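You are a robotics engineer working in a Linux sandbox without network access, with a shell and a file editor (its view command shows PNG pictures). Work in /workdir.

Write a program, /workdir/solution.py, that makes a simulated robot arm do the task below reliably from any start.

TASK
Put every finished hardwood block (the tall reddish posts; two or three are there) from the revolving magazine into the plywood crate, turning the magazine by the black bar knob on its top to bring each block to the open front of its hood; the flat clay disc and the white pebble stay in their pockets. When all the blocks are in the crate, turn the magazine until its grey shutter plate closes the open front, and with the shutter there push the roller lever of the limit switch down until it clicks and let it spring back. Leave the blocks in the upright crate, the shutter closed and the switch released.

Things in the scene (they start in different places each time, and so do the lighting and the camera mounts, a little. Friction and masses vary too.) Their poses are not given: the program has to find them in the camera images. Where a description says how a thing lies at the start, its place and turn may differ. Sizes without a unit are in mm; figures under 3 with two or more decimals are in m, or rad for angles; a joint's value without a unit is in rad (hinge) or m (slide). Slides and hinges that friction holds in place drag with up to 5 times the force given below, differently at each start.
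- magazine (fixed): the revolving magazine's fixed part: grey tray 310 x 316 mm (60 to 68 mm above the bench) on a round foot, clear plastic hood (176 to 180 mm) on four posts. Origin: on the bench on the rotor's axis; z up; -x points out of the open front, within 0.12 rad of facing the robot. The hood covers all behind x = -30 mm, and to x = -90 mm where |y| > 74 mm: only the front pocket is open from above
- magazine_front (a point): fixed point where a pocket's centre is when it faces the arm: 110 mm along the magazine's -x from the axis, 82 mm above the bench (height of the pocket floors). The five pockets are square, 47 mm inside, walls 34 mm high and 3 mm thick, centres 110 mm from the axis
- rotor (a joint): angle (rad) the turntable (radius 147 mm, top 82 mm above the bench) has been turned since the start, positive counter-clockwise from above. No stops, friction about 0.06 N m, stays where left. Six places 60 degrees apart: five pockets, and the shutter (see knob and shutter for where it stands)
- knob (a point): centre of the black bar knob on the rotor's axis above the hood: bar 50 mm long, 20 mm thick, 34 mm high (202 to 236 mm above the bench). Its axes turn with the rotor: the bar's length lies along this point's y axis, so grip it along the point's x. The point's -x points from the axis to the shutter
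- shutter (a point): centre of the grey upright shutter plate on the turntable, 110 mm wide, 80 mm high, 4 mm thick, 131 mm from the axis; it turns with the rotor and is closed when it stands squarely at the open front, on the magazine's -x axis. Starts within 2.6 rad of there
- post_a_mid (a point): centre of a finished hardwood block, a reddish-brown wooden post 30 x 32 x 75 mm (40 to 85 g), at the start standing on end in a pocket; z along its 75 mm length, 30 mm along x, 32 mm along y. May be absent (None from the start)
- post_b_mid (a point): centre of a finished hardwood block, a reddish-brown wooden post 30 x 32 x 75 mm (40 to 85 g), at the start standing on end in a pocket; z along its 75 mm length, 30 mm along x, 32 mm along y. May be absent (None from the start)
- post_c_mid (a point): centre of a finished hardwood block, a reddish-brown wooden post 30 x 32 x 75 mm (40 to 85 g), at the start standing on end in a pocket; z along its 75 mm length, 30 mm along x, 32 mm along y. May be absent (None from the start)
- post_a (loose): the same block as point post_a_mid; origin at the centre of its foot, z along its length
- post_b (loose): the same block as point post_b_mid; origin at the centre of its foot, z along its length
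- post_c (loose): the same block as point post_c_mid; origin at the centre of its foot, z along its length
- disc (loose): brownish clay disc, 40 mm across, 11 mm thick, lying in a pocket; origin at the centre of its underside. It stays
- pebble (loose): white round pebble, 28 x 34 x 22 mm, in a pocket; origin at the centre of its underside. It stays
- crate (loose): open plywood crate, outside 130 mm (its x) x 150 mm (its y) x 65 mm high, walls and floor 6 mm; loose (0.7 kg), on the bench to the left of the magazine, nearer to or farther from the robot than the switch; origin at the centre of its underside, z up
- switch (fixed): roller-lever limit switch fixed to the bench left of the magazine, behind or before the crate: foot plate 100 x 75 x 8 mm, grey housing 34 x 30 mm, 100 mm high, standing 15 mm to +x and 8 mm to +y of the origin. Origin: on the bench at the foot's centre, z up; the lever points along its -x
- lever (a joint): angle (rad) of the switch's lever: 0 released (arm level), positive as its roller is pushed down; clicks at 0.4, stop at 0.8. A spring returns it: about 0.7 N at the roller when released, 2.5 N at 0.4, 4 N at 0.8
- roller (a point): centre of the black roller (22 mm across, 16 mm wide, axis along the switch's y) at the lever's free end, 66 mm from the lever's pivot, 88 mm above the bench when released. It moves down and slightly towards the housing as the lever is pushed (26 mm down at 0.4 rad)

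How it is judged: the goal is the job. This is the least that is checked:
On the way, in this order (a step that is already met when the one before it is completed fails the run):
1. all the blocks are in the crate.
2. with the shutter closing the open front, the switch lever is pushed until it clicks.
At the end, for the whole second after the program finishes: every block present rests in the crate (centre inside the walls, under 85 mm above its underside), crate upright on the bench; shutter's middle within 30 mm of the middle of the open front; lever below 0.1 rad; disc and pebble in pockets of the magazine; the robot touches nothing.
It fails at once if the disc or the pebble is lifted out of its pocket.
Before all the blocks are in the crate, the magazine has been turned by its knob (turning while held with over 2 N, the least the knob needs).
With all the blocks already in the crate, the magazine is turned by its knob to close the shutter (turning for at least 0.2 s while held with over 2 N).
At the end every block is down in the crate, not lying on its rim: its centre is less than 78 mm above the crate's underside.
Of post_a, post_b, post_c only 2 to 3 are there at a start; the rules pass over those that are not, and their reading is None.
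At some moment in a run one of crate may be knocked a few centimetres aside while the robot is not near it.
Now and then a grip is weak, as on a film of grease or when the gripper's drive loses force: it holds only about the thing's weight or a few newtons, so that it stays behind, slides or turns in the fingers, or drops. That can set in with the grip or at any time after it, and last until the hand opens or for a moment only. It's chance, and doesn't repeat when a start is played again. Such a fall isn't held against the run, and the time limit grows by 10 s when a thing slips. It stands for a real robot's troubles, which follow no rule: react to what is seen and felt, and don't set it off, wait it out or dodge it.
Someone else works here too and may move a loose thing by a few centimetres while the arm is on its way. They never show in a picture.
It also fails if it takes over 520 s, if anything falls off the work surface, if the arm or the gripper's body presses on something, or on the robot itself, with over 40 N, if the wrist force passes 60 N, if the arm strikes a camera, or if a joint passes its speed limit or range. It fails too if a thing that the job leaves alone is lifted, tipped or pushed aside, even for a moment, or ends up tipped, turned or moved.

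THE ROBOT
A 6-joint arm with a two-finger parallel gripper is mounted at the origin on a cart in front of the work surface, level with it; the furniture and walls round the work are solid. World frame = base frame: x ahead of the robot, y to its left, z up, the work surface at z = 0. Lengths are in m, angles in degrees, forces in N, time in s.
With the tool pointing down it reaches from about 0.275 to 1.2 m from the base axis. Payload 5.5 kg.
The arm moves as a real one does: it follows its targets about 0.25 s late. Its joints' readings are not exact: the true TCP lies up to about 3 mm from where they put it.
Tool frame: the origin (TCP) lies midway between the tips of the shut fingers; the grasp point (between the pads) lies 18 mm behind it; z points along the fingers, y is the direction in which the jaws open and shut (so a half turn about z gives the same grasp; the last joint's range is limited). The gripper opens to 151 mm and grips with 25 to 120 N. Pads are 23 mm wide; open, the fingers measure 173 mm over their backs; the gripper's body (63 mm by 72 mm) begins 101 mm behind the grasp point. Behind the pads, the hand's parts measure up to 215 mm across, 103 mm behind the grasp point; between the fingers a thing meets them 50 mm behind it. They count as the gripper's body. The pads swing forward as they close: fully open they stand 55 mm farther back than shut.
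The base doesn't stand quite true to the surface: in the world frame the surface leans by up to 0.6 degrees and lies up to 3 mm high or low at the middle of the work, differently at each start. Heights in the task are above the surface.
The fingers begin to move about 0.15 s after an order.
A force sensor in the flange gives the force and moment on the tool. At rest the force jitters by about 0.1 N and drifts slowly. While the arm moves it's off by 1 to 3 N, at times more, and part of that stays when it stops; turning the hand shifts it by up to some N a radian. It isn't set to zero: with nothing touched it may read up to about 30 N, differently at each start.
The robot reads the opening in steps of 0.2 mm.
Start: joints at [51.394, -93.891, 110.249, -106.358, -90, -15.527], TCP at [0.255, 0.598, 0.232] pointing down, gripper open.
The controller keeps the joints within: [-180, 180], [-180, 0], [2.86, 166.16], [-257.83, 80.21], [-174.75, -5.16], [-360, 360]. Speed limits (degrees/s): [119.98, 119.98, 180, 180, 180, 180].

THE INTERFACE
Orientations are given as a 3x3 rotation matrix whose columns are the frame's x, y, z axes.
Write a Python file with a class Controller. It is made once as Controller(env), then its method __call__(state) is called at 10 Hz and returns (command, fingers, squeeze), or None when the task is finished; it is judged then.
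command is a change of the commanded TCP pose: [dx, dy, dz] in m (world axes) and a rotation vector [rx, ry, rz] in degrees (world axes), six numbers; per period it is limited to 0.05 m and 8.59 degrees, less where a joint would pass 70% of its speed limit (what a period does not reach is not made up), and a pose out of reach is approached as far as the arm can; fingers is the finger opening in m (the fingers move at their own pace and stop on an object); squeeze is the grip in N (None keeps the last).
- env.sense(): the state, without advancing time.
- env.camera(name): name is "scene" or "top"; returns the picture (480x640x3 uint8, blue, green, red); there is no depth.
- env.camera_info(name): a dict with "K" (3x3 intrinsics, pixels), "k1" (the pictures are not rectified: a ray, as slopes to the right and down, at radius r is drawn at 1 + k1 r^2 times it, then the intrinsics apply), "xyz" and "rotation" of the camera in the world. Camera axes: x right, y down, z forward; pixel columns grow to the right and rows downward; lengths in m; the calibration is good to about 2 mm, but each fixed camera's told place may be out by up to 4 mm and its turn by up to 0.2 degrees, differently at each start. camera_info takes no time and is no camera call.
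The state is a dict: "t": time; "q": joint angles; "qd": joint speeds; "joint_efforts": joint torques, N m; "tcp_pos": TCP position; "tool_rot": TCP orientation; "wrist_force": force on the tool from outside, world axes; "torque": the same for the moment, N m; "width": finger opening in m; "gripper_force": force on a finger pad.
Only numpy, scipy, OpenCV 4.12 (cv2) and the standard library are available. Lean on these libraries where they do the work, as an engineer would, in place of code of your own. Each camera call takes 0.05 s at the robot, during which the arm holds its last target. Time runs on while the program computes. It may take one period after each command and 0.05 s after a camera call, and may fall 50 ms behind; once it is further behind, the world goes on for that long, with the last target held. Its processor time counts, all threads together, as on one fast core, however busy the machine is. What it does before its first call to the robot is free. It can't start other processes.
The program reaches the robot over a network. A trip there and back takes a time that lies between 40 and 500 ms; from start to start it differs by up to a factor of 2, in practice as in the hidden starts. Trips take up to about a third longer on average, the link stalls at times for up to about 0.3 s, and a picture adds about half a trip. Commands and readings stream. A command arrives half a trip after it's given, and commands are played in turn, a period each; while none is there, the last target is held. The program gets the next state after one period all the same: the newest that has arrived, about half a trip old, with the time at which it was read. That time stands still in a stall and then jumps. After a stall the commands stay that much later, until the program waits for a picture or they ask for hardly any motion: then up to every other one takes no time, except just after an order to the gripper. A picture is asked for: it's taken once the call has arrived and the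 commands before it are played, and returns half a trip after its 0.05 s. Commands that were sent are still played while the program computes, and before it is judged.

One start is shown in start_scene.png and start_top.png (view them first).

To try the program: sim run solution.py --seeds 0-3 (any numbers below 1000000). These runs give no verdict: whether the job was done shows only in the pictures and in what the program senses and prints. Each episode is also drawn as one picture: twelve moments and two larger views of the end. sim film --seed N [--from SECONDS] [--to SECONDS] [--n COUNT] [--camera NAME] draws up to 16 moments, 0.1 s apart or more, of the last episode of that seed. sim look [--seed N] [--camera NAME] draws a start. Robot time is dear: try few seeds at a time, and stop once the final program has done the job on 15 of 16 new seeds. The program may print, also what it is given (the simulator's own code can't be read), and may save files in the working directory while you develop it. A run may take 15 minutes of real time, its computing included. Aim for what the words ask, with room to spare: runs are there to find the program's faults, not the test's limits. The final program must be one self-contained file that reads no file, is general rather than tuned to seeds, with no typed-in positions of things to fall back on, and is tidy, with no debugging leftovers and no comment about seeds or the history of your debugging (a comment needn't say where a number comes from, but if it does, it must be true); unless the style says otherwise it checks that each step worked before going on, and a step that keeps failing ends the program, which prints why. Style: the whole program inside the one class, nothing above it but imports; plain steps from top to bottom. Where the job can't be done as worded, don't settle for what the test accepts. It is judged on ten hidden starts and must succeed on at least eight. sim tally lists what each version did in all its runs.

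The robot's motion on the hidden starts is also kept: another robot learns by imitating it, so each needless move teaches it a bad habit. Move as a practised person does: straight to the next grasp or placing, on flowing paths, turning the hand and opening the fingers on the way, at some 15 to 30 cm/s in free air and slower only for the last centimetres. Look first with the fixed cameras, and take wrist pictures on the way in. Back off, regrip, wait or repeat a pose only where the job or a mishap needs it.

View /workdir/start_scene.png

View /workdir/start_top.png

```bash
cd /workdir; ls -la; sim --help; sim run --help; sim look --help; sim film --help; nproc; python3 -V
```

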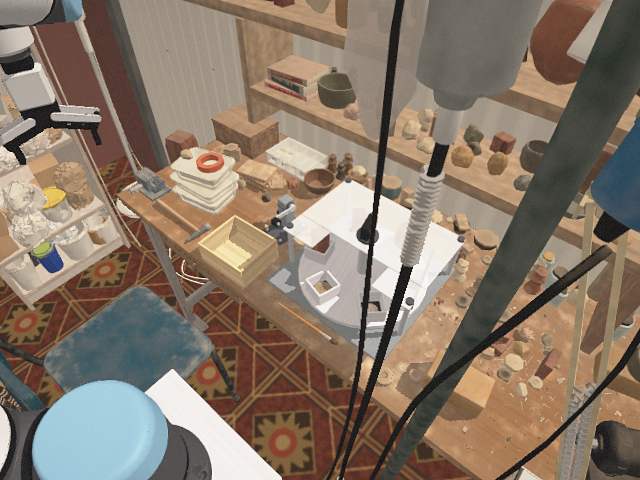

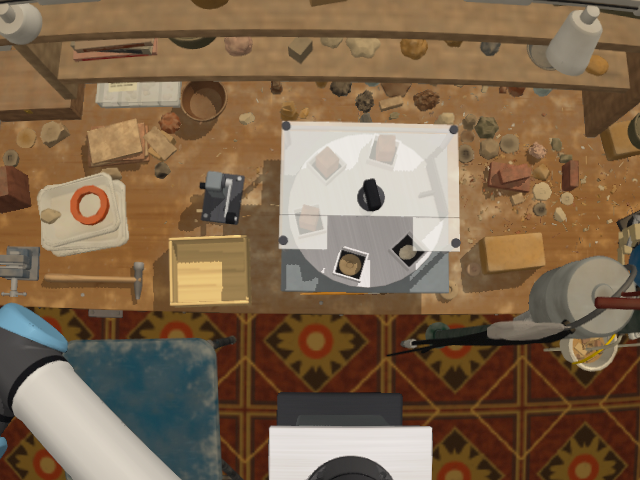

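```text
total 940
drwxr-xr-x  3 agent agent   4096 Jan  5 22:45 .
drwxr-xr-x 23 root  root    4096 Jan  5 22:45 ..
drwxr-xr-x  2 agent agent   4096 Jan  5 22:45 pics
-rw-r--r--  1 agent agent 556187 Jan  1  1970 start_scene.png
-rw-r--r--  1 agent agent 392384 Jan  1  1970 start_top.png
usage: sim [-h] {run,look,film,tally} ...

positional arguments:
  {run,look,film,tally}

options:
  -h, --help            show this help message and exit
usage: sim run [-h] [--seeds SEEDS] [--film] program

positional arguments:
  program

options:
  -h, --help     show this help message and exit
  --seeds SEEDS
  --film
usage: sim look [-h] [--seed SEED] [--camera CAMERA]

options:
  -h, --help       show this help message and exit
  --seed SEED
  --camera CAMERA
usage: sim film [-h] [--seed SEED] [--from START] [--to STOP] [--n N]
                [--camera CAMERA]

options:
  -h, --help       show this help message and exit
  --seed SEED
  --from START
  --to STOP
  --n N
  --camera CAMERA
4
Python 3.13.15
```

```bash
cd /workdir; mkdir -p data; cat > cap.py <<'E'
import numpy as np, cv2, pickle, time, os
class Controller:
    def __init__(s, env):
        s.env=env
    def __call__(s, st):
        e=s.env
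        d={'st':st}
        for n in ('scene','top'):
            d[n]=e.camera(n); d[n+'_i']=e.camera_info(n); print(e.sense()['t'])
        print(st, d['scene_i'], d['top_i'])
        try: print(e.camera_info('wrist'))
        except Exception as x: print(x)
        k='%.5f'%d['top_i']['xyz'][0]
        print(k)
        pickle.dump(d,open('data/s_%s.pkl'%k,'wb'))
        return None
E
time sim run cap.py --seeds 0-1; sim look --seed 2 --camera top; ls pics data
```

```text
seed 0: ran (3.11 s)
  peaks (forces smoothed over 0.04 s; joint_speed as a share of its limit): {'wrist_N': 0.04, 'joint_speed': 0.0}
  printed:
    0.5167
    1.3333
    {'t': 0.0, 'q': array([  51.39396616,  -93.89077128,  110.24919084, -106.35802806,
            -90.00019901,  -15.52804835]), 'qd': array([ 0.04222652, -0.01951355, -0.06860093, -0.04528701, -0.04669046,
           -0.02291689]), 'joint_efforts': array([ 3.73163806e-02, -4.04152196e+01, -4.71703569e+01, -4.57449838e+00,
           -2.03515139e-02,  2.14116185e-02]), 'tcp_pos': array([0.25480751, 0.59798388, 0.23200495]), 'tool_rot': array([[ 3.91983669e-01,  9.19972175e-01, -1.54928516e-06],
           [ 9.19972175e-01, -3.91983669e-01, -7.50686083e-06],
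           [-7.51339757e-06,  1.51726761e-06, -1.00000000e+00]]), 'wrist_force': array([ 2.3927739 ,  4.11679373, -6.8648746 ]), 'torque': array([ 0.09810901, -0.13334167, -0.04509528]), 'gripper_force': 0.0, 'width': 0.150843} {'K': array([[396.97239343,   0.        , 320.1699095 ],
           [  0.        , 396.97239343, 240.81171646],
           [  0.        ,   0.        ,   1.        ]]), 'k1': -0.06856562210300231, 'xyz': array([ 0.07961115, -0.34050246,  0.74745473]), 'rotation': array([[ 0.63233268, -0.57177929,  0.52270817],
           [-0.77422092, -0.44276767,  0.45225962],
           [-0.0271544 , -0.69067013, -0.72265995]])} {'K': array([[746.10721402,   0.        , 332.67393299],
           [  0.        , 746.10721402, 221.64169734],
           [  0.        ,   0.        ,   1.        ]]), 'k1': -0.2998252275604724, 'xyz': array([0.3214894 , 0.06068248, 1.4442434 ]), 'rotation': array([[ 0.00402803, -0.98593173,  0.16709996],
           [-0.99998694, -0.00344576,  0.00377429],
           [-0.00314541, -0.16711298, -0.98593274]])}
    cameras: scene, top
    0.32149
seed 1: ran (2.93 s)
  peaks (forces smoothed over 0.04 s; joint_speed as a share of its limit): {'wrist_N': 0.03, 'joint_speed': 0.0}
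  printed:
    0.4583
    1.2083
    {'t': 0.0, 'q': array([  51.39438767,  -93.8903945 ,  110.24860794, -106.35844885,
            -90.00007865,  -15.52694522]), 'qd': array([-0.00740715,  0.02656403, -0.07930196,  0.005716  ,  0.1075983 ,
            0.05567292]), 'joint_efforts': array([-3.94194985e-01, -3.96636078e+01, -4.72956001e+01, -4.59736971e+00,
            3.02420890e-02,  4.97458596e-02]), 'tcp_pos': array([0.25480806, 0.5979933 , 0.2320085 ]), 'tool_rot': array([[ 3.91994613e-01,  9.19967512e-01,  3.63631571e-06],
           [ 9.19967512e-01, -3.91994613e-01,  2.35435537e-06],
           [ 3.59134662e-06,  2.42239769e-06, -1.00000000e+00]]), 'wrist_force': array([ 0.4798617 , -4.26840292, -1.77947529]), 'torque': array([-0.03817266,  0.02083789, -0.04946562]), 'gripper_force': 0.0, 'width': 0.150843} {'K': array([[396.97239343,   0.        , 320.1699095 ],
           [  0.        , 396.97239343, 240.81171646],
           [  0.        ,   0.        ,   1.        ]]), 'k1': -0.06856562210300231, 'xyz': array([ 0.10102577, -0.31812319,  0.75511018]), 'rotation': array([[ 0.63816894, -0.55864276,  0.52977228],
           [-0.76985703, -0.45608163,  0.44644116],
           [-0.00778172, -0.69275379, -0.72113218]])} {'K': array([[746.10721402,   0.        , 332.67393299],
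           [  0.        , 746.10721402, 221.64169734],
           [  0.        ,   0.        ,   1.        ]]), 'k1': -0.2998252275604724, 'xyz': array([0.33540727, 0.05806351, 1.4400967 ]), 'rotation': array([[-0.0191524 , -0.99071256,  0.13461726],
           [-0.99979867,  0.01817189, -0.00850878],
           [ 0.0059835 , -0.13475312, -0.99086114]])}
    cameras: scene, top
    0.33541
2 run
picture: /workdir/pics/look_1.png
data:
s_0.32149.pkl
s_0.33541.pkl

pics:
look_1.png

real	0m5.855s
user	0m0.023s
sys	0m0.005s
```

View /workdir/pics/look_1.png

```bash
cd /workdir; ls -la . data pics; sim tally; python3 -c "import matplotlib; print('mpl')"; python3 -c "import scipy,cv2; print(scipy.__version__,cv2.__version__)"
```

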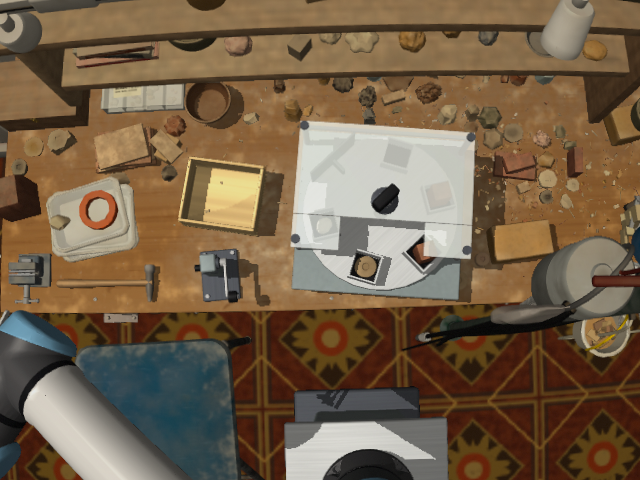

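```text
.:
total 948
drwxr-xr-x  4 agent agent   4096 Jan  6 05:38 .
drwxr-xr-x 23 root  root    4096 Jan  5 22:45 ..
-rw-r--r--  1 agent agent    533 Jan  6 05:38 cap.py
drwxr-xr-x  2 agent agent   4096 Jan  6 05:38 data
drwxr-xr-x  2 agent agent   4096 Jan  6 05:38 pics
-rw-r--r--  1 agent agent 556187 Jan  1  1970 start_scene.png
-rw-r--r--  1 agent agent 392384 Jan  1  1970 start_top.png

data:
total 3616
drwxr-xr-x 2 agent agent    4096 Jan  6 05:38 .
drwxr-xr-x 4 agent agent    4096 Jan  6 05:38 ..
-rw-r--r-- 1 agent agent 1844703 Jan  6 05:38 s_0.32149.pkl
-rw-r--r-- 1 agent agent 1844703 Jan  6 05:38 s_0.33541.pkl

pics:
total 408
drwxr-xr-x 2 agent agent   4096 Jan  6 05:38 .
drwxr-xr-x 4 agent agent   4096 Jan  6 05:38 ..
-rw-r--r-- 1 agent agent 405751 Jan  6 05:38 look_1.png
version 1, cap.py: 2 runs, on seeds 0-1; peak wrist force 0 N, highest fall 0 mm
The program as it stands hasn't run.
1.16.1 4.12.0
Traceback (most recent call last):
  File "<string>", line 1, in <module>
    import matplotlib; print('mpl')
    ^^^^^^^^^^^^^^^^^
ModuleNotFoundError: No module named 'matplotlib'
```

```bash
cd /workdir; mv data/s_0.32149.pkl data/s0.pkl; mv data/s_0.33541.pkl data/s1.pkl; cat > cap.py <<'E'
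import numpy as np, cv2, pickle, time, os
class Controller:
    def __init__(s, env):
        s.env=env
    def __call__(s, st):
        e=s.env
        d={'st':st}
        for n in ('scene','top'):
            d[n]=e.camera(n); d[n+'_i']=e.camera_info(n)
        k='%.6f'%d['top_i']['xyz'][0]
        print('KEY',k, e.sense()['t'])
        pickle.dump(d,open('data/s_%s.pkl'%k,'wb'))
        return None
E
sim run cap.py --seeds 2-15 > o.txt; awk '/^seed/{s=$2; sub(":","",s)} /KEY/{print "mv data/s_"$2".pkl data/s"s".pkl # "$3}' o.txt | tee /dev/stderr | sh
cat > v.py <<'E'
import pickle,cv2,numpy as np
D=[pickle.load(open(f'data/s{i}.pkl','rb')) for i in range(16)]
def grid(L,n): 
    L=list(L)
    while len(L)%n: L.append(L[0]*0)
    return np.vstack([np.hstack(L[i:i+n]) for i in range(0,len(L),n)])
if __name__=='__main__':
    cv2.imwrite('a.png',grid([d['top'][80:330,120:520] for d in D],4))
    cv2.imwrite('b.png',grid([d['scene'][130:380,140:540] for d in D],4))
E
python3 v.py
```

View /workdir/a.png

View /workdir/b.png

```text
mv data/s_0.305430.pkl data/s2.pkl # 1.1417
mv data/s_0.309014.pkl data/s3.pkl # 1.3167
mv data/s_0.333715.pkl data/s4.pkl # 1.0417
mv data/s_0.299333.pkl data/s5.pkl # 1.4083
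mv data/s_0.318181.pkl data/s6.pkl # 0.875
mv data/s_0.318588.pkl data/s7.pkl # 0.9167
mv data/s_0.303041.pkl data/s8.pkl # 1.0167
mv data/s_0.305223.pkl data/s9.pkl # 0.9417
mv data/s_0.321514.pkl data/s10.pkl # 1.075
mv data/s_0.295490.pkl data/s11.pkl # 0.8417
mv data/s_0.295061.pkl data/s12.pkl # 1.2583
mv data/s_0.331237.pkl data/s13.pkl # 0.975
mv data/s_0.292472.pkl data/s14.pkl # 0.9417
mv data/s_0.298901.pkl data/s15.pkl # 1.275
```

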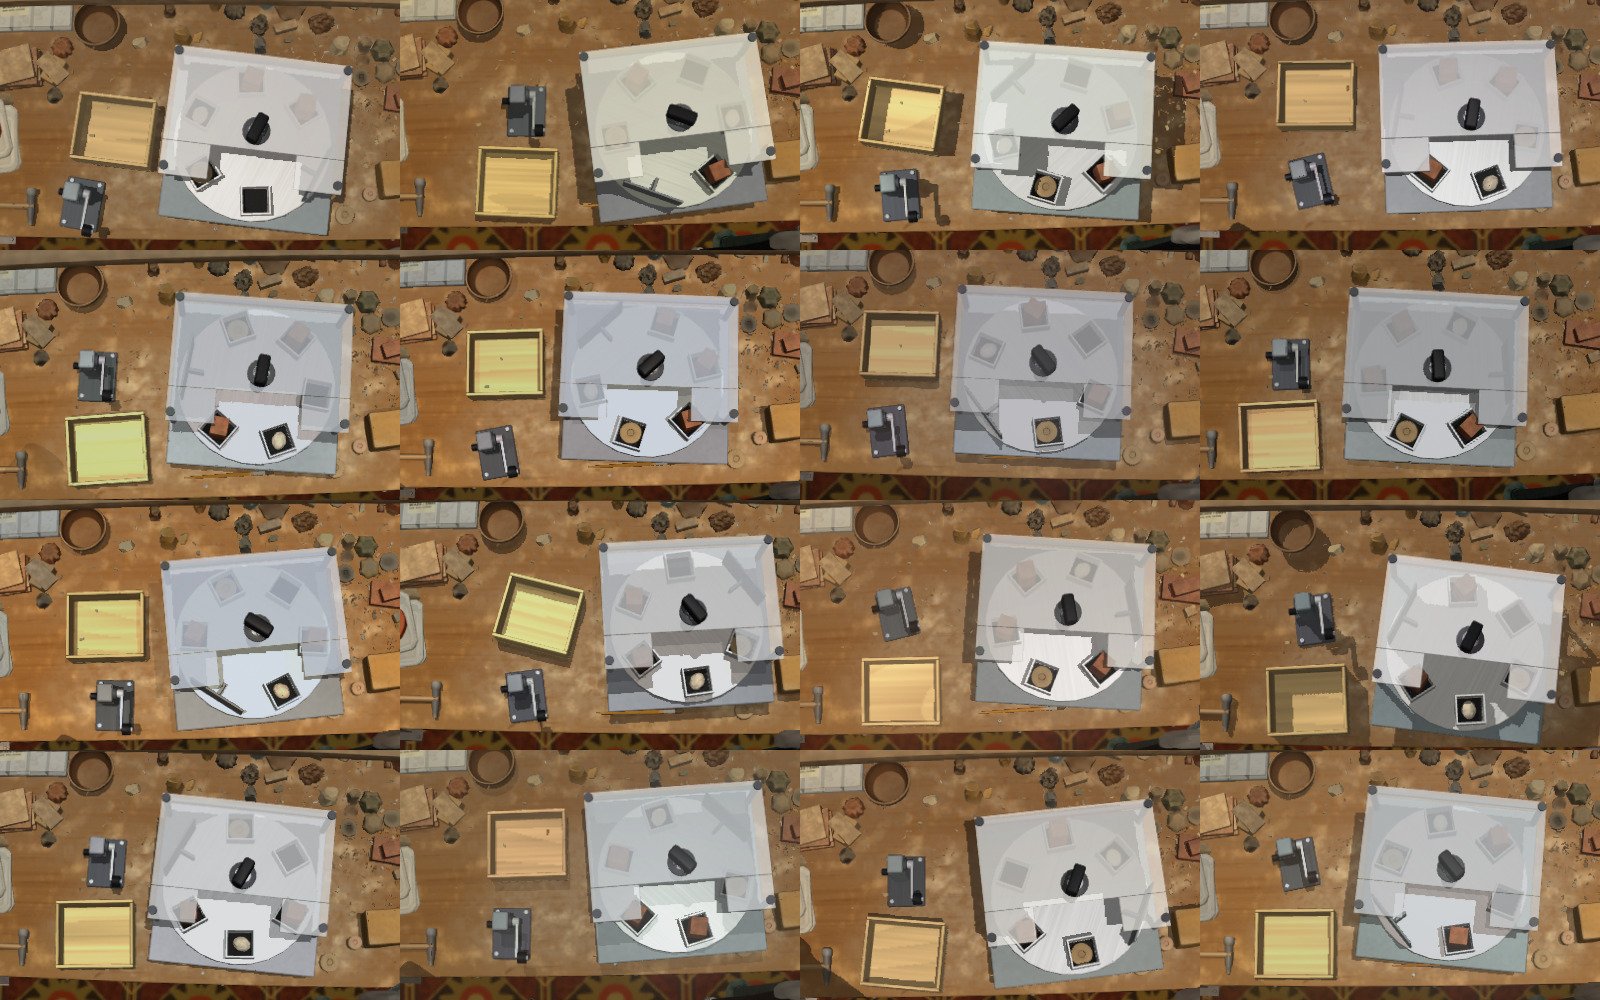

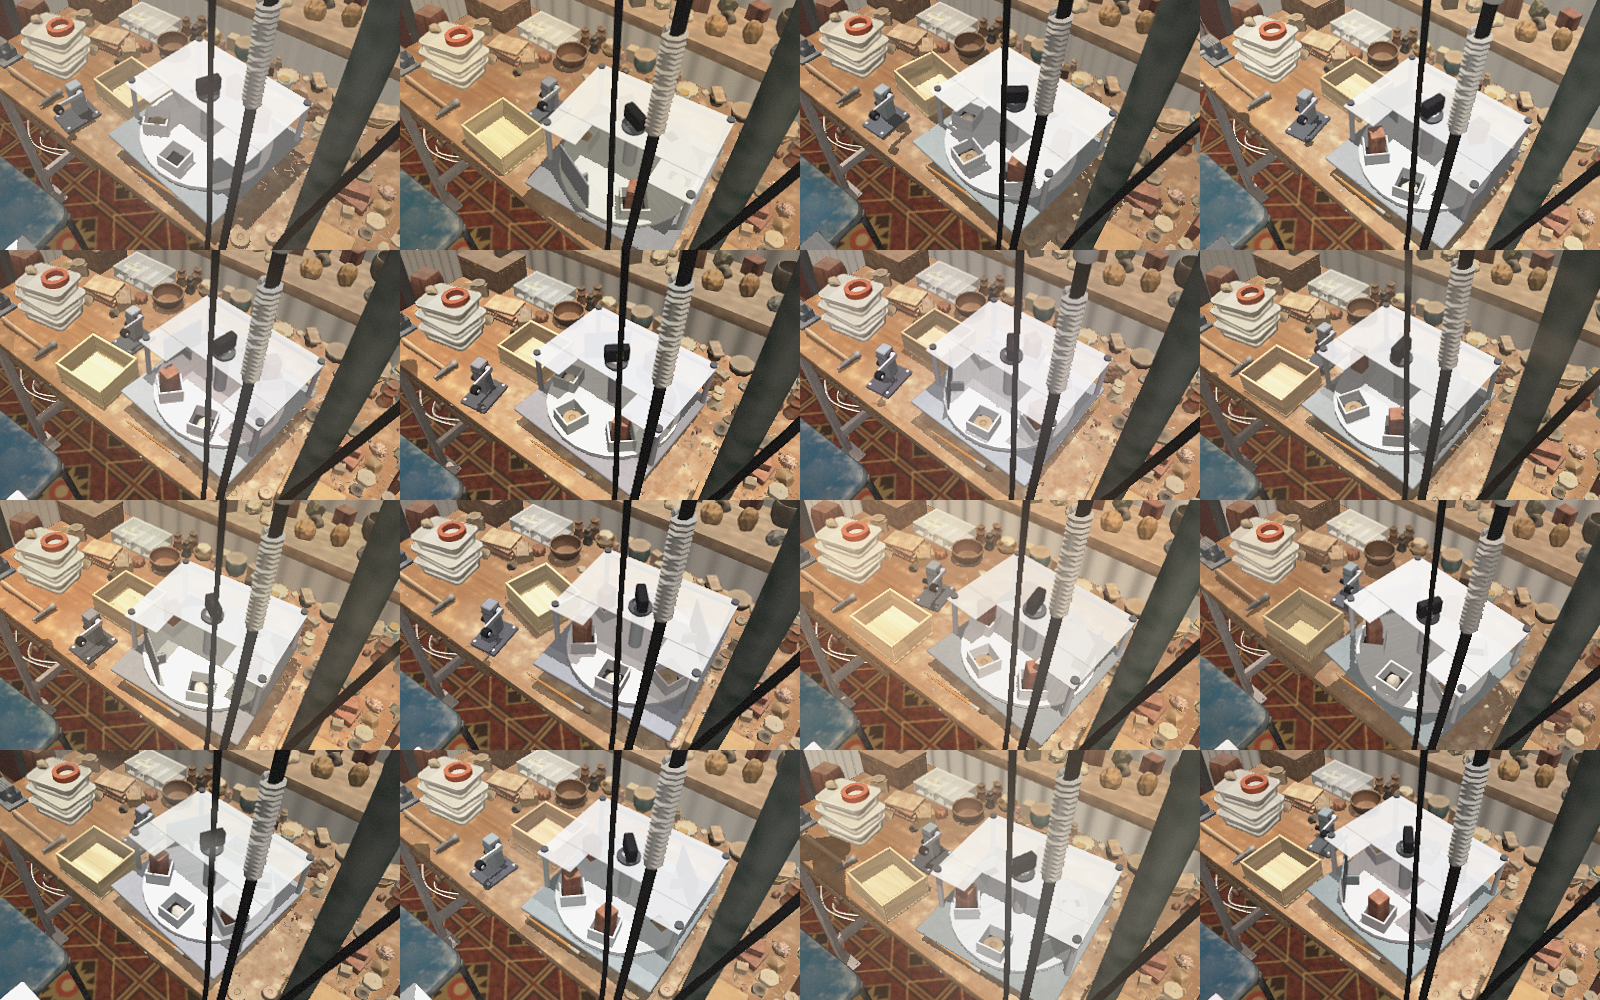

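```bash
cd /workdir; cat >> v.py <<'E'
def proj(ci,P):
    c=(np.asarray(P,float)-ci['xyz'])@ci['rotation']
    s=c[...,:2]/c[...,2:]
    s=s*(1+ci['k1']*(s**2).sum(-1,keepdims=True))
    K=ci['K']; return s*[K[0,0],K[1,1]]+K[:2,2]
def rect(im,ci,z,x0,x1,y0,y1,res):
    X,Y=np.meshgrid(np.arange(x1,x0,-res),np.arange(y1,y0,-res),indexing='ij')
    uv=proj(ci,np.dstack([X,Y,X*0+z])).astype(np.float32)
    return cv2.remap(im,uv,None,cv2.INTER_CUBIC)
E
cat > t.py <<'E'
from v import *
cv2.imwrite('a.png',grid([rect(D[i]['top'],D[i]['top_i'],.18,.3,.8,-.25,.45,.0008) for i in (0,1,6,11)],2))
E
python3 t.py
```

View /workdir/a.png

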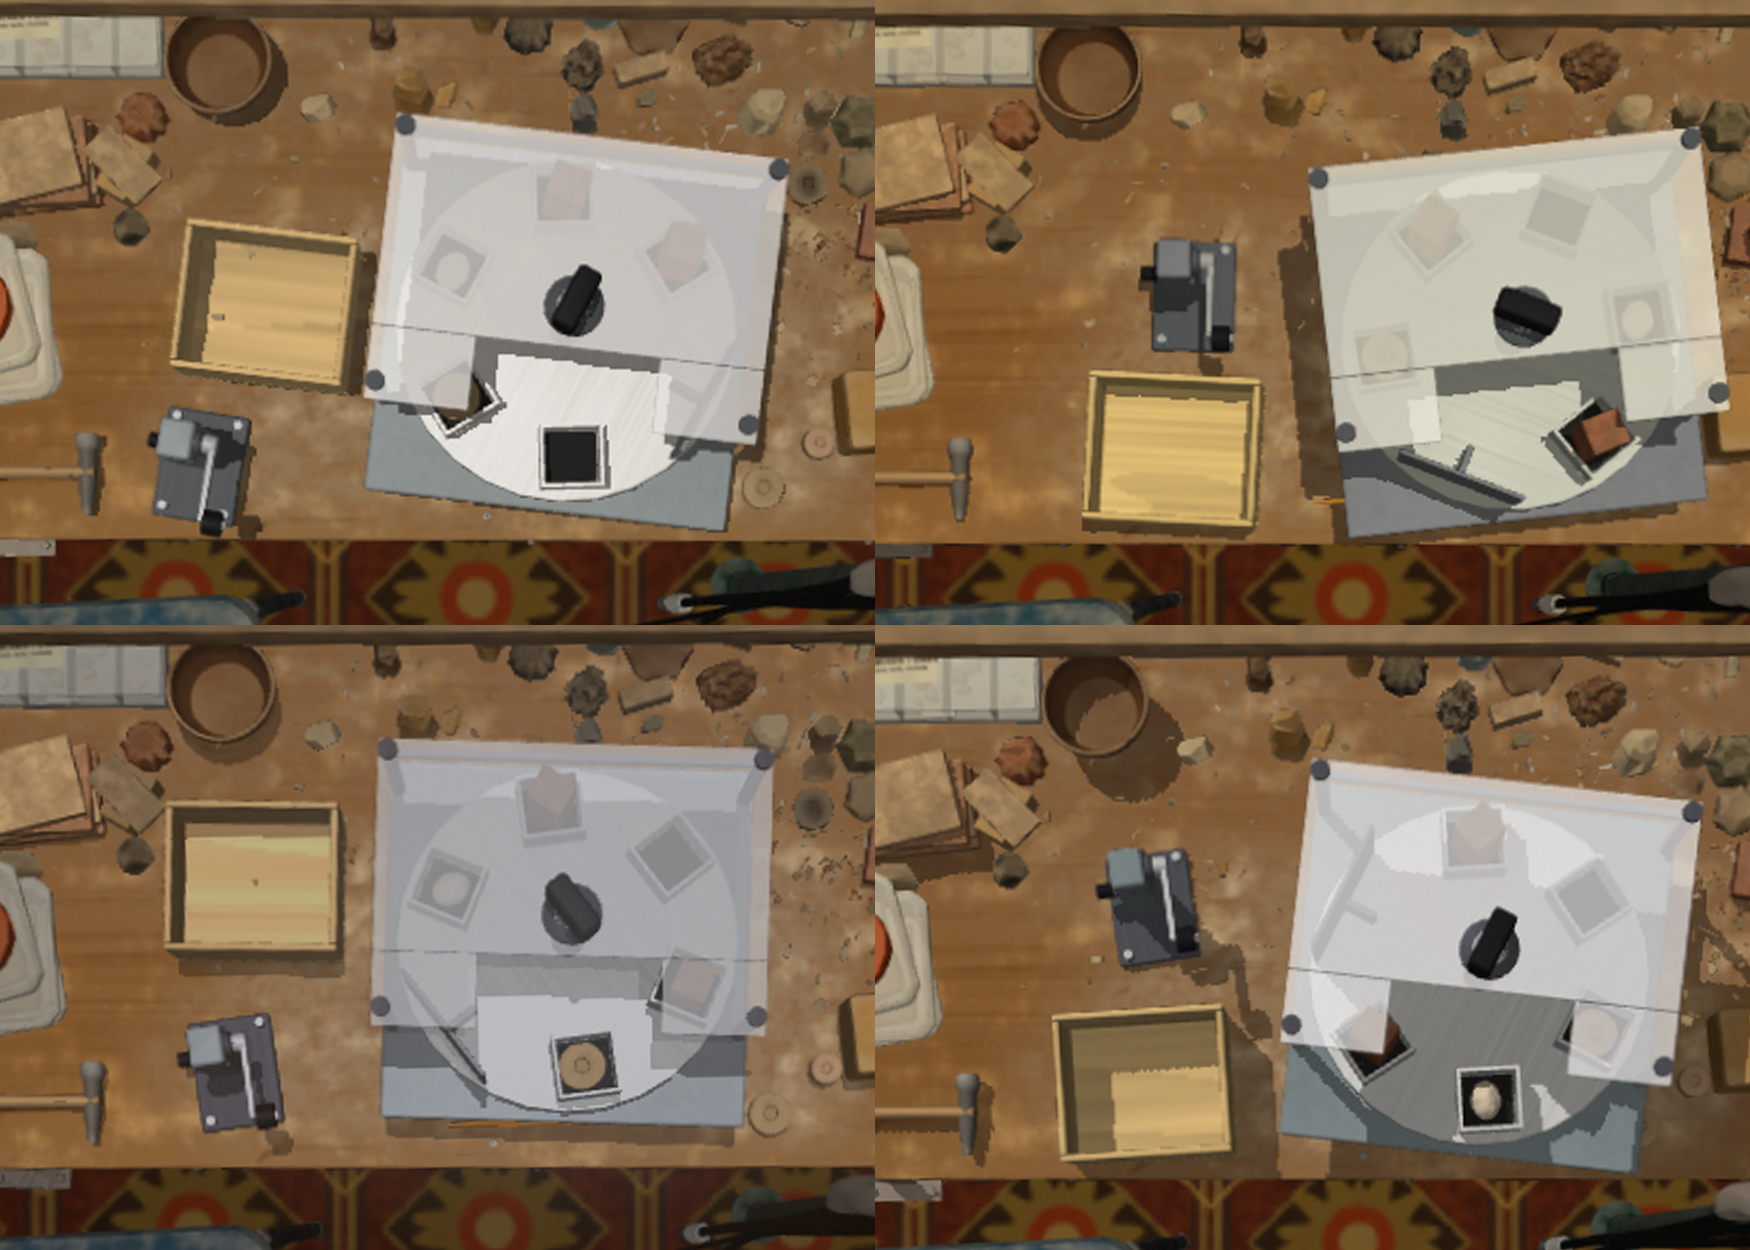

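```bash
cd /workdir; cat > t.py <<'E'
from v import *
L=[]
for d in D:
    r=rect(d['top'].astype(np.float32),d['top_i'],.157,.37,.73,-.22,.18,.001)
    w=np.median(r[100:200,150:250].reshape(-1,3),0); r=r/w*w.mean()
    red=r[...,2]-1.6*r[...,1]+.6*r[...,0]
    L.append(np.clip(60+red*12,0,255).astype(np.uint8))
cv2.imwrite('a.png',grid(L,4))
L=[]
for i,(u,v,a,b) in {0:(82,205,78,108),3:(112,182,105,112),5:(96,202,82,132),8:(113,206,92,132)}.items():
    L.append(cv2.resize(D[i]['top'][80+v-40:80+v+40,120+u-40:120+u+40],None,fx=5,fy=5,interpolation=cv2.INTER_CUBIC))
    L.append(cv2.resize(D[i]['scene'][130+b-40:130+b+40,140+a-40:140+a+40],None,fx=5,fy=5,interpolation=cv2.INTER_CUBIC))
cv2.imwrite('b.png',grid(L,4))
E
python3 t.py
```

View /workdir/a.png

View /workdir/b.png

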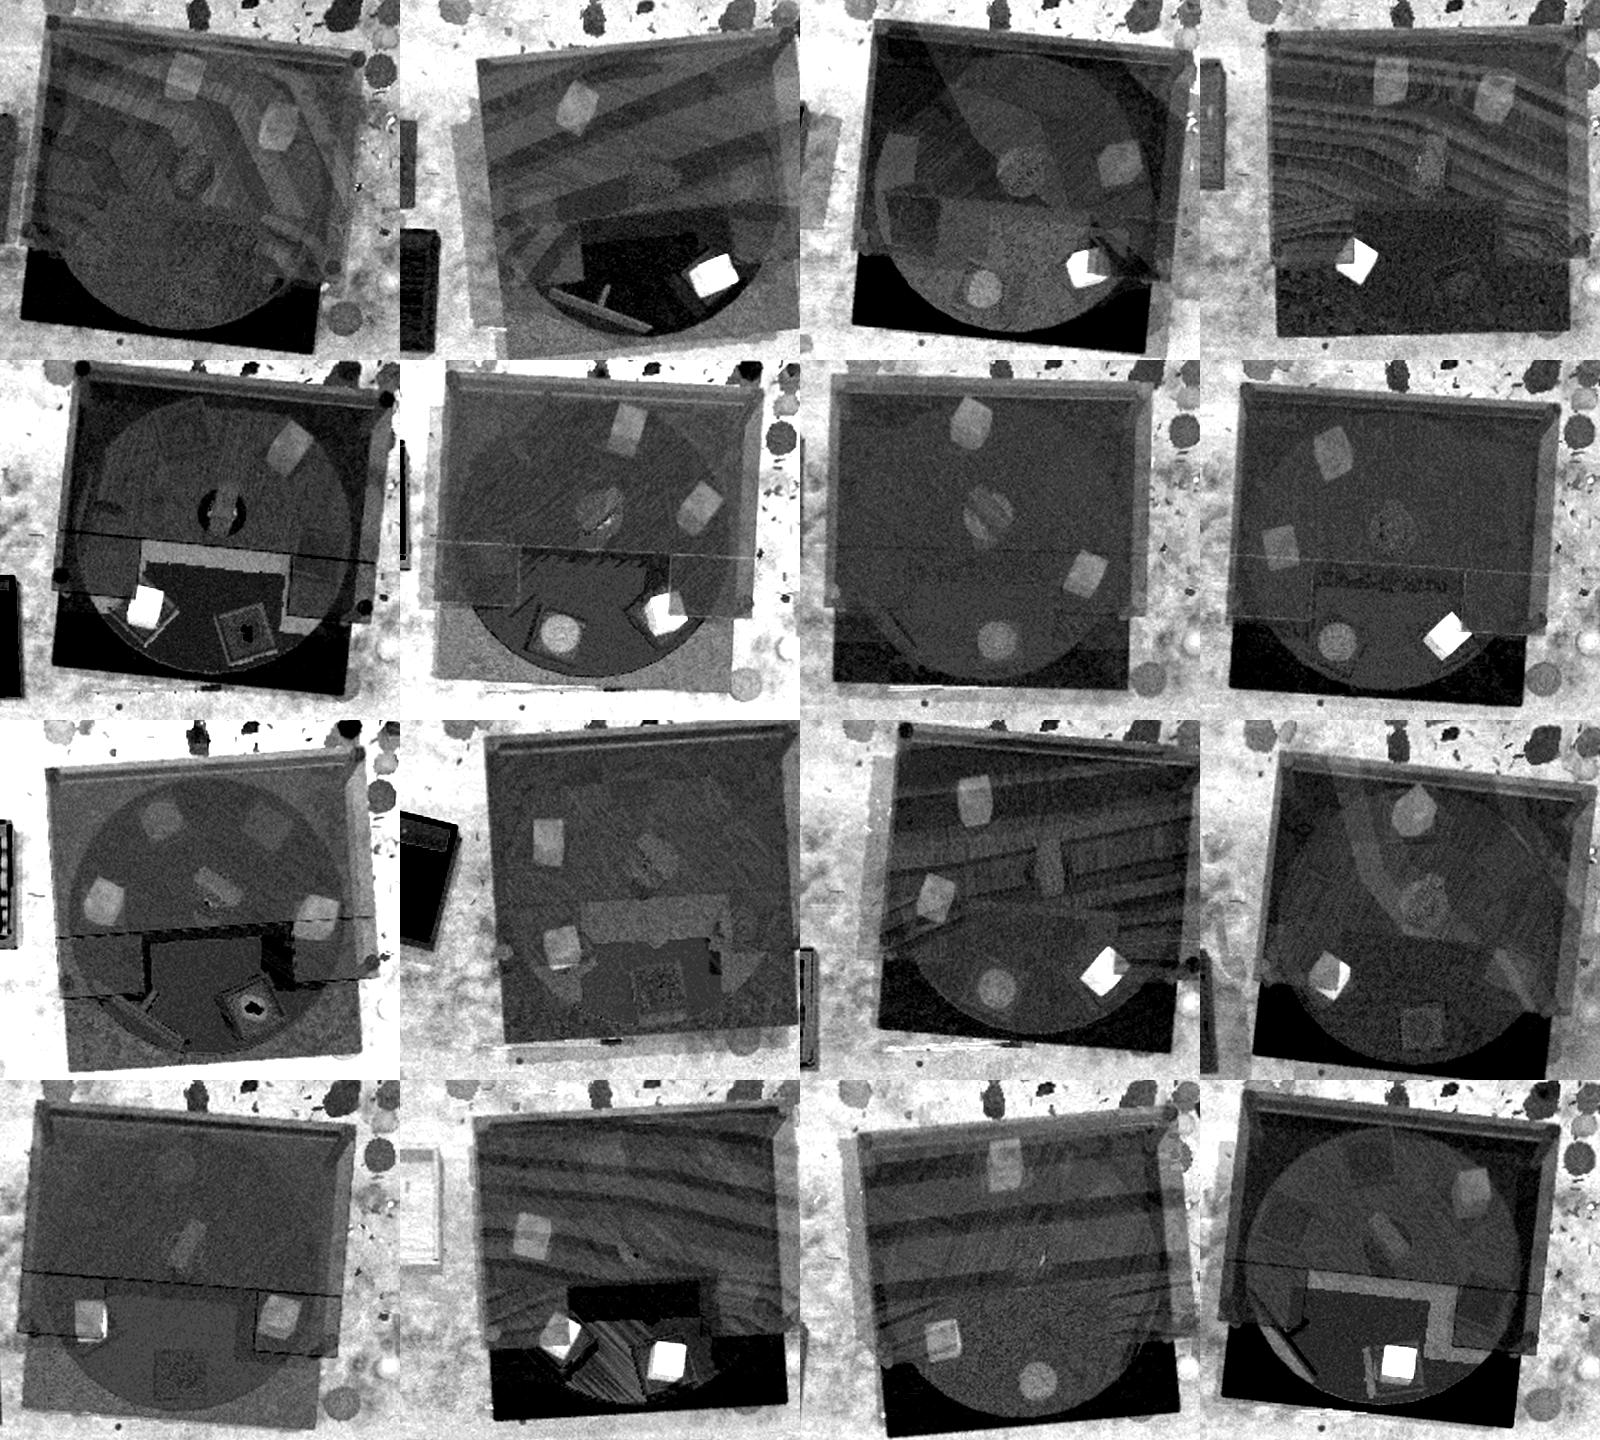

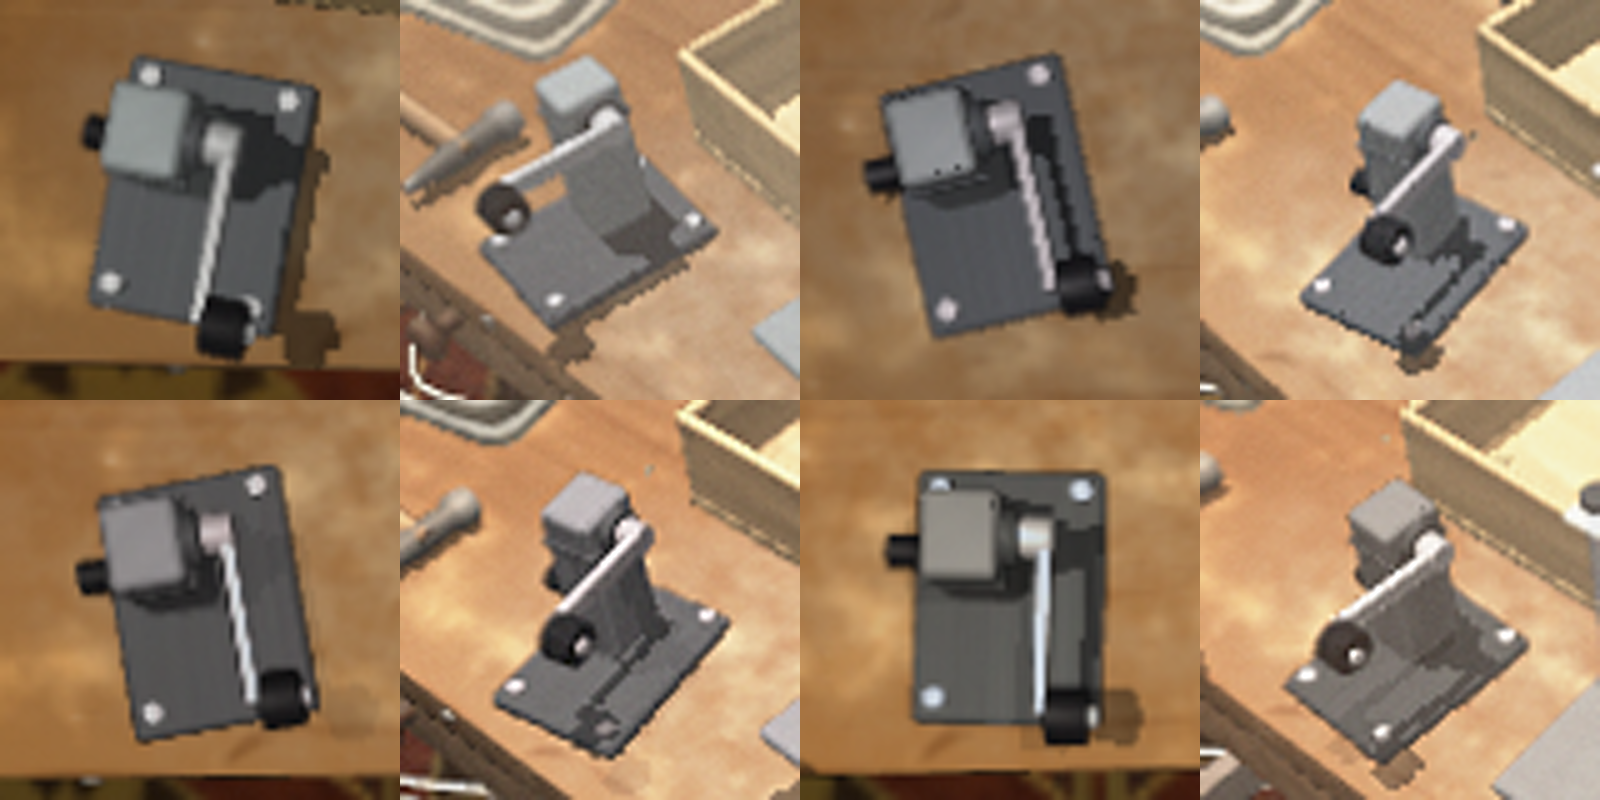

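```bash
cd /workdir; cat > vis.py <<'E'
import numpy as np, cv2
from scipy.spatial.transform import Rotation
class V:
    @staticmethod
    def place(pose, points):
        pose = np.asarray(pose, np.float32)[..., None, :]
        x, y, z = np.asarray(points, np.float32).reshape(-1, 3).T
        c, s = np.cos(pose[..., 2]), np.sin(pose[..., 2])
        return np.stack([pose[..., 0] + c * x - s * y, pose[..., 1] + s * x + c * y, z + 0 * c], -1)
    @staticmethod
    def project(cam, points):
        p = (points - cam["xyz"].astype(np.float32)) @ cam["rotation"].astype(np.float32)
        u, v = p[..., 0] / p[..., 2], p[..., 1] / p[..., 2]
        bend = 1 + cam["k1"] * (u * u + v * v)
        k = cam["K"].astype(np.float32)
        return np.stack([k[0, 0] * u * bend + k[0, 2], k[1, 1] * v * bend + k[1, 2]], -1).astype(np.float32)
    def sample(self, cam, image, points):
        return cv2.remap(image, self.project(cam, points), None, cv2.INTER_LINEAR)
    @staticmethod
    def ring(x, y, z, r, n=12):
        a = np.arange(n) * 2 * np.pi / n
        return np.c_[x + r * np.cos(a), y + r * np.sin(a), np.full(n, z)]
    @staticmethod
    def frame(x, y, z, hx, hy, grow=0, n=6):
        t = np.linspace(-.85, .85, n); one = np.ones(n)
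        return np.c_[x + np.r_[t*hx, t*hx, one*(hx+grow), -one*(hx+grow)], y + np.r_[one*(hy+grow), -one*(hy+grow), t*hy, t*hy], np.full(4*n, z)]
    def contrast(self, cam, image, high, low, soft):
        def score(poses):
            d = self.sample(cam, image, self.place(poses, high)) - self.sample(cam, image, self.place(poses, low))
            return (d / (np.abs(d) + soft)).mean(-1)
        return score
    @staticmethod
    def search(score, pose, span, step):
        pose, span, step = (np.array(a, float) for a in (pose, span, step))
        for _ in range(4):
            axes = [np.arange(-round(a / b), round(a / b) + 1) * b for a, b in zip(span, step)]
            poses = pose + np.stack(np.meshgrid(*axes), -1).reshape(-1, 3)
            values = score(poses)
            pose = poses[values.argmax()]
            span, step = np.minimum(span, step), step / 2
        return pose, values.max()
E
cat > t.py <<'E'
from v import *
from vis import V
import time
s=V(); np.set_printoptions(precision=1,suppress=True,linewidth=200)
X,Y=np.meshgrid(np.arange(.3,.8,.003),np.arange(-.3,.5,.003),indexing='ij')
caps=[(.127,.15),(.127,-.15),(-.078,.15),(-.078,-.15)]
R=[];M=[];out=[]
for d in D:
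    top=d['top'].astype(np.float32); c=d['top_i']
    p=s.sample(c,top.min(2),np.dstack([X,Y,X*0+.2]))
    k=(cv2.blur(p,(61,61))-cv2.blur(p,(11,11))).argmax(); x,y=X.flat[k],Y.flat[k]
    z=.182
    hi=np.vstack([s.ring(a,b,z,.0095) for a,b in caps]); lo=np.vstack([s.ring(a,b,z,.005) for a,b in caps])
    t=time.time()
    m,v=s.search(s.contrast(c,top[...,2].copy(),hi,lo,60),(x,y,np.arctan2(y,x)),(.016,.016,.2),(.004,.004,.02))
    m2,v2=s.search(s.contrast(d['scene_i'],d['scene'][...,2].astype(np.float32),hi,lo,60),m,(.018,.018,.01),(.003,.003,.01))
    r=[]
    for cam,im,mm in((c,top,m),(d['scene_i'],d['scene'].astype(np.float32),m2)):
      for a,b,r0,r1,zz in [(a,b,.005,.0095,z) for a,b in caps]+[(0,0,.022,.026,.184)]:
        q,_=s.search(s.contrast(cam,im[...,2].copy(),s.ring(a,b,zz,r1,24),s.ring(a,b,zz,r0,24),100),mm,(.004,.004,0),(.001,.001,1)); r+=list((q-mm)[:2]*1e3)
    R.append(r);M.append(np.r_[m2-m]); out.append(m)
    print(m*1e3,'%.2f %.2f'%(v,v2),(m2-m)*1e3,np.array(r),'%.2f'%(time.time()-t))
print(np.median(R,0),np.mean(M,0)*1e3,np.std(M,0)*1e3)
np.save('mag',out)
L=[]
for i in (1,3,9,11):
  for n in('top','scene'):
    uv=s.project(D[i][n+'_i'],s.place(out[i],[0,0,.2]))[0].astype(int)
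    L.append(cv2.resize(D[i][n][uv[1]-25:uv[1]+25,uv[0]-25:uv[0]+25],None,fx=8,fy=8,interpolation=cv2.INTER_CUBIC))
  for cp in (0,3):
    uv=s.project(D[i][n+'_i'],s.place(out[i],[*caps[cp],.18]))[0].astype(int)
    L.append(cv2.resize(D[i][n][uv[1]-25:uv[1]+25,uv[0]-25:uv[0]+25],None,fx=8,fy=8,interpolation=cv2.INTER_CUBIC))
cv2.imwrite('a.png',grid(L[:12],4))
E
python3 t.py
```

View /workdir/a.png

```text
[ 555.5   -8.  -118.9] 0.53 0.41 [-3.4  0.  -5. ] [-0.2 -0.4  0.4 -0.3 -0.2 -0.8 -0.2  0.5 -0.6 -0.9  0.6  0.5  0.4 -0.4  1.   1.5 -1.8  2.9  5.7  5.6] 0.03
[536.5 -62.5  42.2] 0.21 0.22 [ 1.1 -2.3 -2.5] [-0.6  2.4 -5.7 -5.8  1.6 -3.5 -0.2 -1.5  5.7 -5.8 -0.6 -2.1 -3.6  1.5 -1.5 -1.1 -0.4  1.5  5.7 -5. ] 0.02
[ 554.   -38.  -100.9] 0.56 0.47 [-7.9  1.1 -1.3] [-0.2 -0.1 -0.6  0.5 -0.2 -0.3  0.1  0.9 -1.1 -1.3 -3.7 -5.7 -2.6  1.5  1.  -0.4  0.4 -0.9  2.8  5.7] 0.02
[558.5 -46.5  21.2] 0.56 0.48 [-2.2  2.3  1.3] [ 0.2 -0.3  0.   0.5  0.6 -0.3  0.6  0.6 -0.5 -0.8 -0.4 -0.5 -0.4  0.6  0.2 -2.4  0.2  1.   5.7  3.1] 0.03
[ 572.   -39.  -103.4] 0.48 0.40 [ 3.7  0.8 10. ] [-0.6 -0.9 -0.5  1.3  1.   0.3  0.8  0.6 -0.2 -0.4 -1.4 -1.9 -0.7 -0.1  0.8 -0.1 -0.4  0.8  5.7  5. ] 0.03
[568.5 -16.  -53.7] 0.49 0.43 [ 1.5 -0.8 -1.2] [-0.8 -0.9 -0.8  1.1  1.1 -1.4  0.8  0.8 -0.5 -1.1 -2.9 -1.5 -1.5  0.9  1.1  0.3  0.5 -0.1  5.7  4. ] 0.02
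[568.5  -6.5 -28.1] 0.45 0.42 [1.9 2.6 1.3] [ 0.1 -0.3 -1.2  0.6  0.4 -0.1  0.4 -0.4 -0.6 -1.   0.1 -1.   0.2 -0.2  1.8  3.3  1.5 -1.3  5.7  5.8] 0.02
[554.5 -10.  -66.4] 0.51 0.39 [-5.3 -2.3 -1.3] [ 0.1  0.4  0.1  0.4 -0.1 -0.1 -0.1  0.1 -1.1 -0.6  0.4  0.  -1.6  0.9  0.8 -0.6  5.1  3.6  5.7  5.4] 0.02
[551.5 -31.5  68.9] 0.55 0.52 [3.  1.5 0. ] [-0.5 -0.5 -0.8  0.3  0.2  0.1 -0.1 -0.1 -1.9 -1.9 -1.  -0.9 -0.5  0.5  0.5  0.   1.4 -0.3  5.2  5.1] 0.02
[581.5 -69.5  65.8] 0.53 0.52 [-7.1  0.8  0. ] [-0.5 -0.6 -0.3  0.8  0.6  0.   0.2  0.1 -0.8 -1.3 -1.5 -1.  -0.3  0.   0.8  0.5  0.9  0.5  5.7  4.1] 0.02
[572.  -63.5 -87.6] 0.42 0.36 [3.  0.8 2.5] [ 0.  -0.9 -0.8  1.9  0.5 -1.9  1.2  1.1  0.  -1.3 -0.4  0.  -2.2 -0.8  0.6 -0.6  0.4 -0.5  5.7  4.4] 0.02
[ 540.5  -40.5 -112.7] 0.55 0.42 [-1.5 -2.3  3.7] [-0.2 -0.6  0.2  0.8  0.1 -0.5  0.6  1.5 -0.2 -0.8 -2.2 -1.9 -0.9  1.4  0.1 -2.8  1.9  2.3  5.4  5.8] 0.02
[555.   -3.5 -80. ] 0.51 0.38 [ 1.1 -4.9 11.2] [-0.5  0.   0.2 -0.1 -0.2 -0.8  0.   0.1 -1.  -0.4 -0.4 -1.  -1.   1.4 -1.2 -1.3 -1.1  2.   2.5  5.8] 0.02
[560.  -58.5  56.5] 0.44 0.49 [-3.   1.1 -1.3] [-0.1 -0.4 -0.5  1.   0.2 -1.1  0.5  1.  -0.6 -1.8 -1.9 -1.3 -2.  -0.6  0.6 -0.1  0.7 -0.6  5.5  4.3] 0.02
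[548.5 -47.   87.8] 0.50 0.47 [ 1.9 -1.1  1.3] [ 0.  -0.4  0.2  0.9  0.  -0.8  0.2  1.6 -0.6 -0.6  0.1 -0.3 -0.1 -0.3 -1.4 -2.   0.2  0.3  4.4  3.4] 0.02
[ 561.    -6.  -108.3] 0.46 0.41 [-4.1 -7.5 -8.7] [-0.8 -0.4 -0.4  0.9  0.9 -1.5  0.1  0.6 -0.5  0.  -0.5 -0.5 -0.1  1.6  1.8 -1.4  1.5  1.9  5.7  2.1] 0.02
[-0.2 -0.4 -0.4  0.7  0.3 -0.6  0.2  0.6 -0.6 -0.9 -0.6 -1.  -0.8  0.6  0.7 -0.5  0.4  0.6  5.7  4.7] [-1.1 -0.6  0.6] [3.6 2.6 4.7]
```

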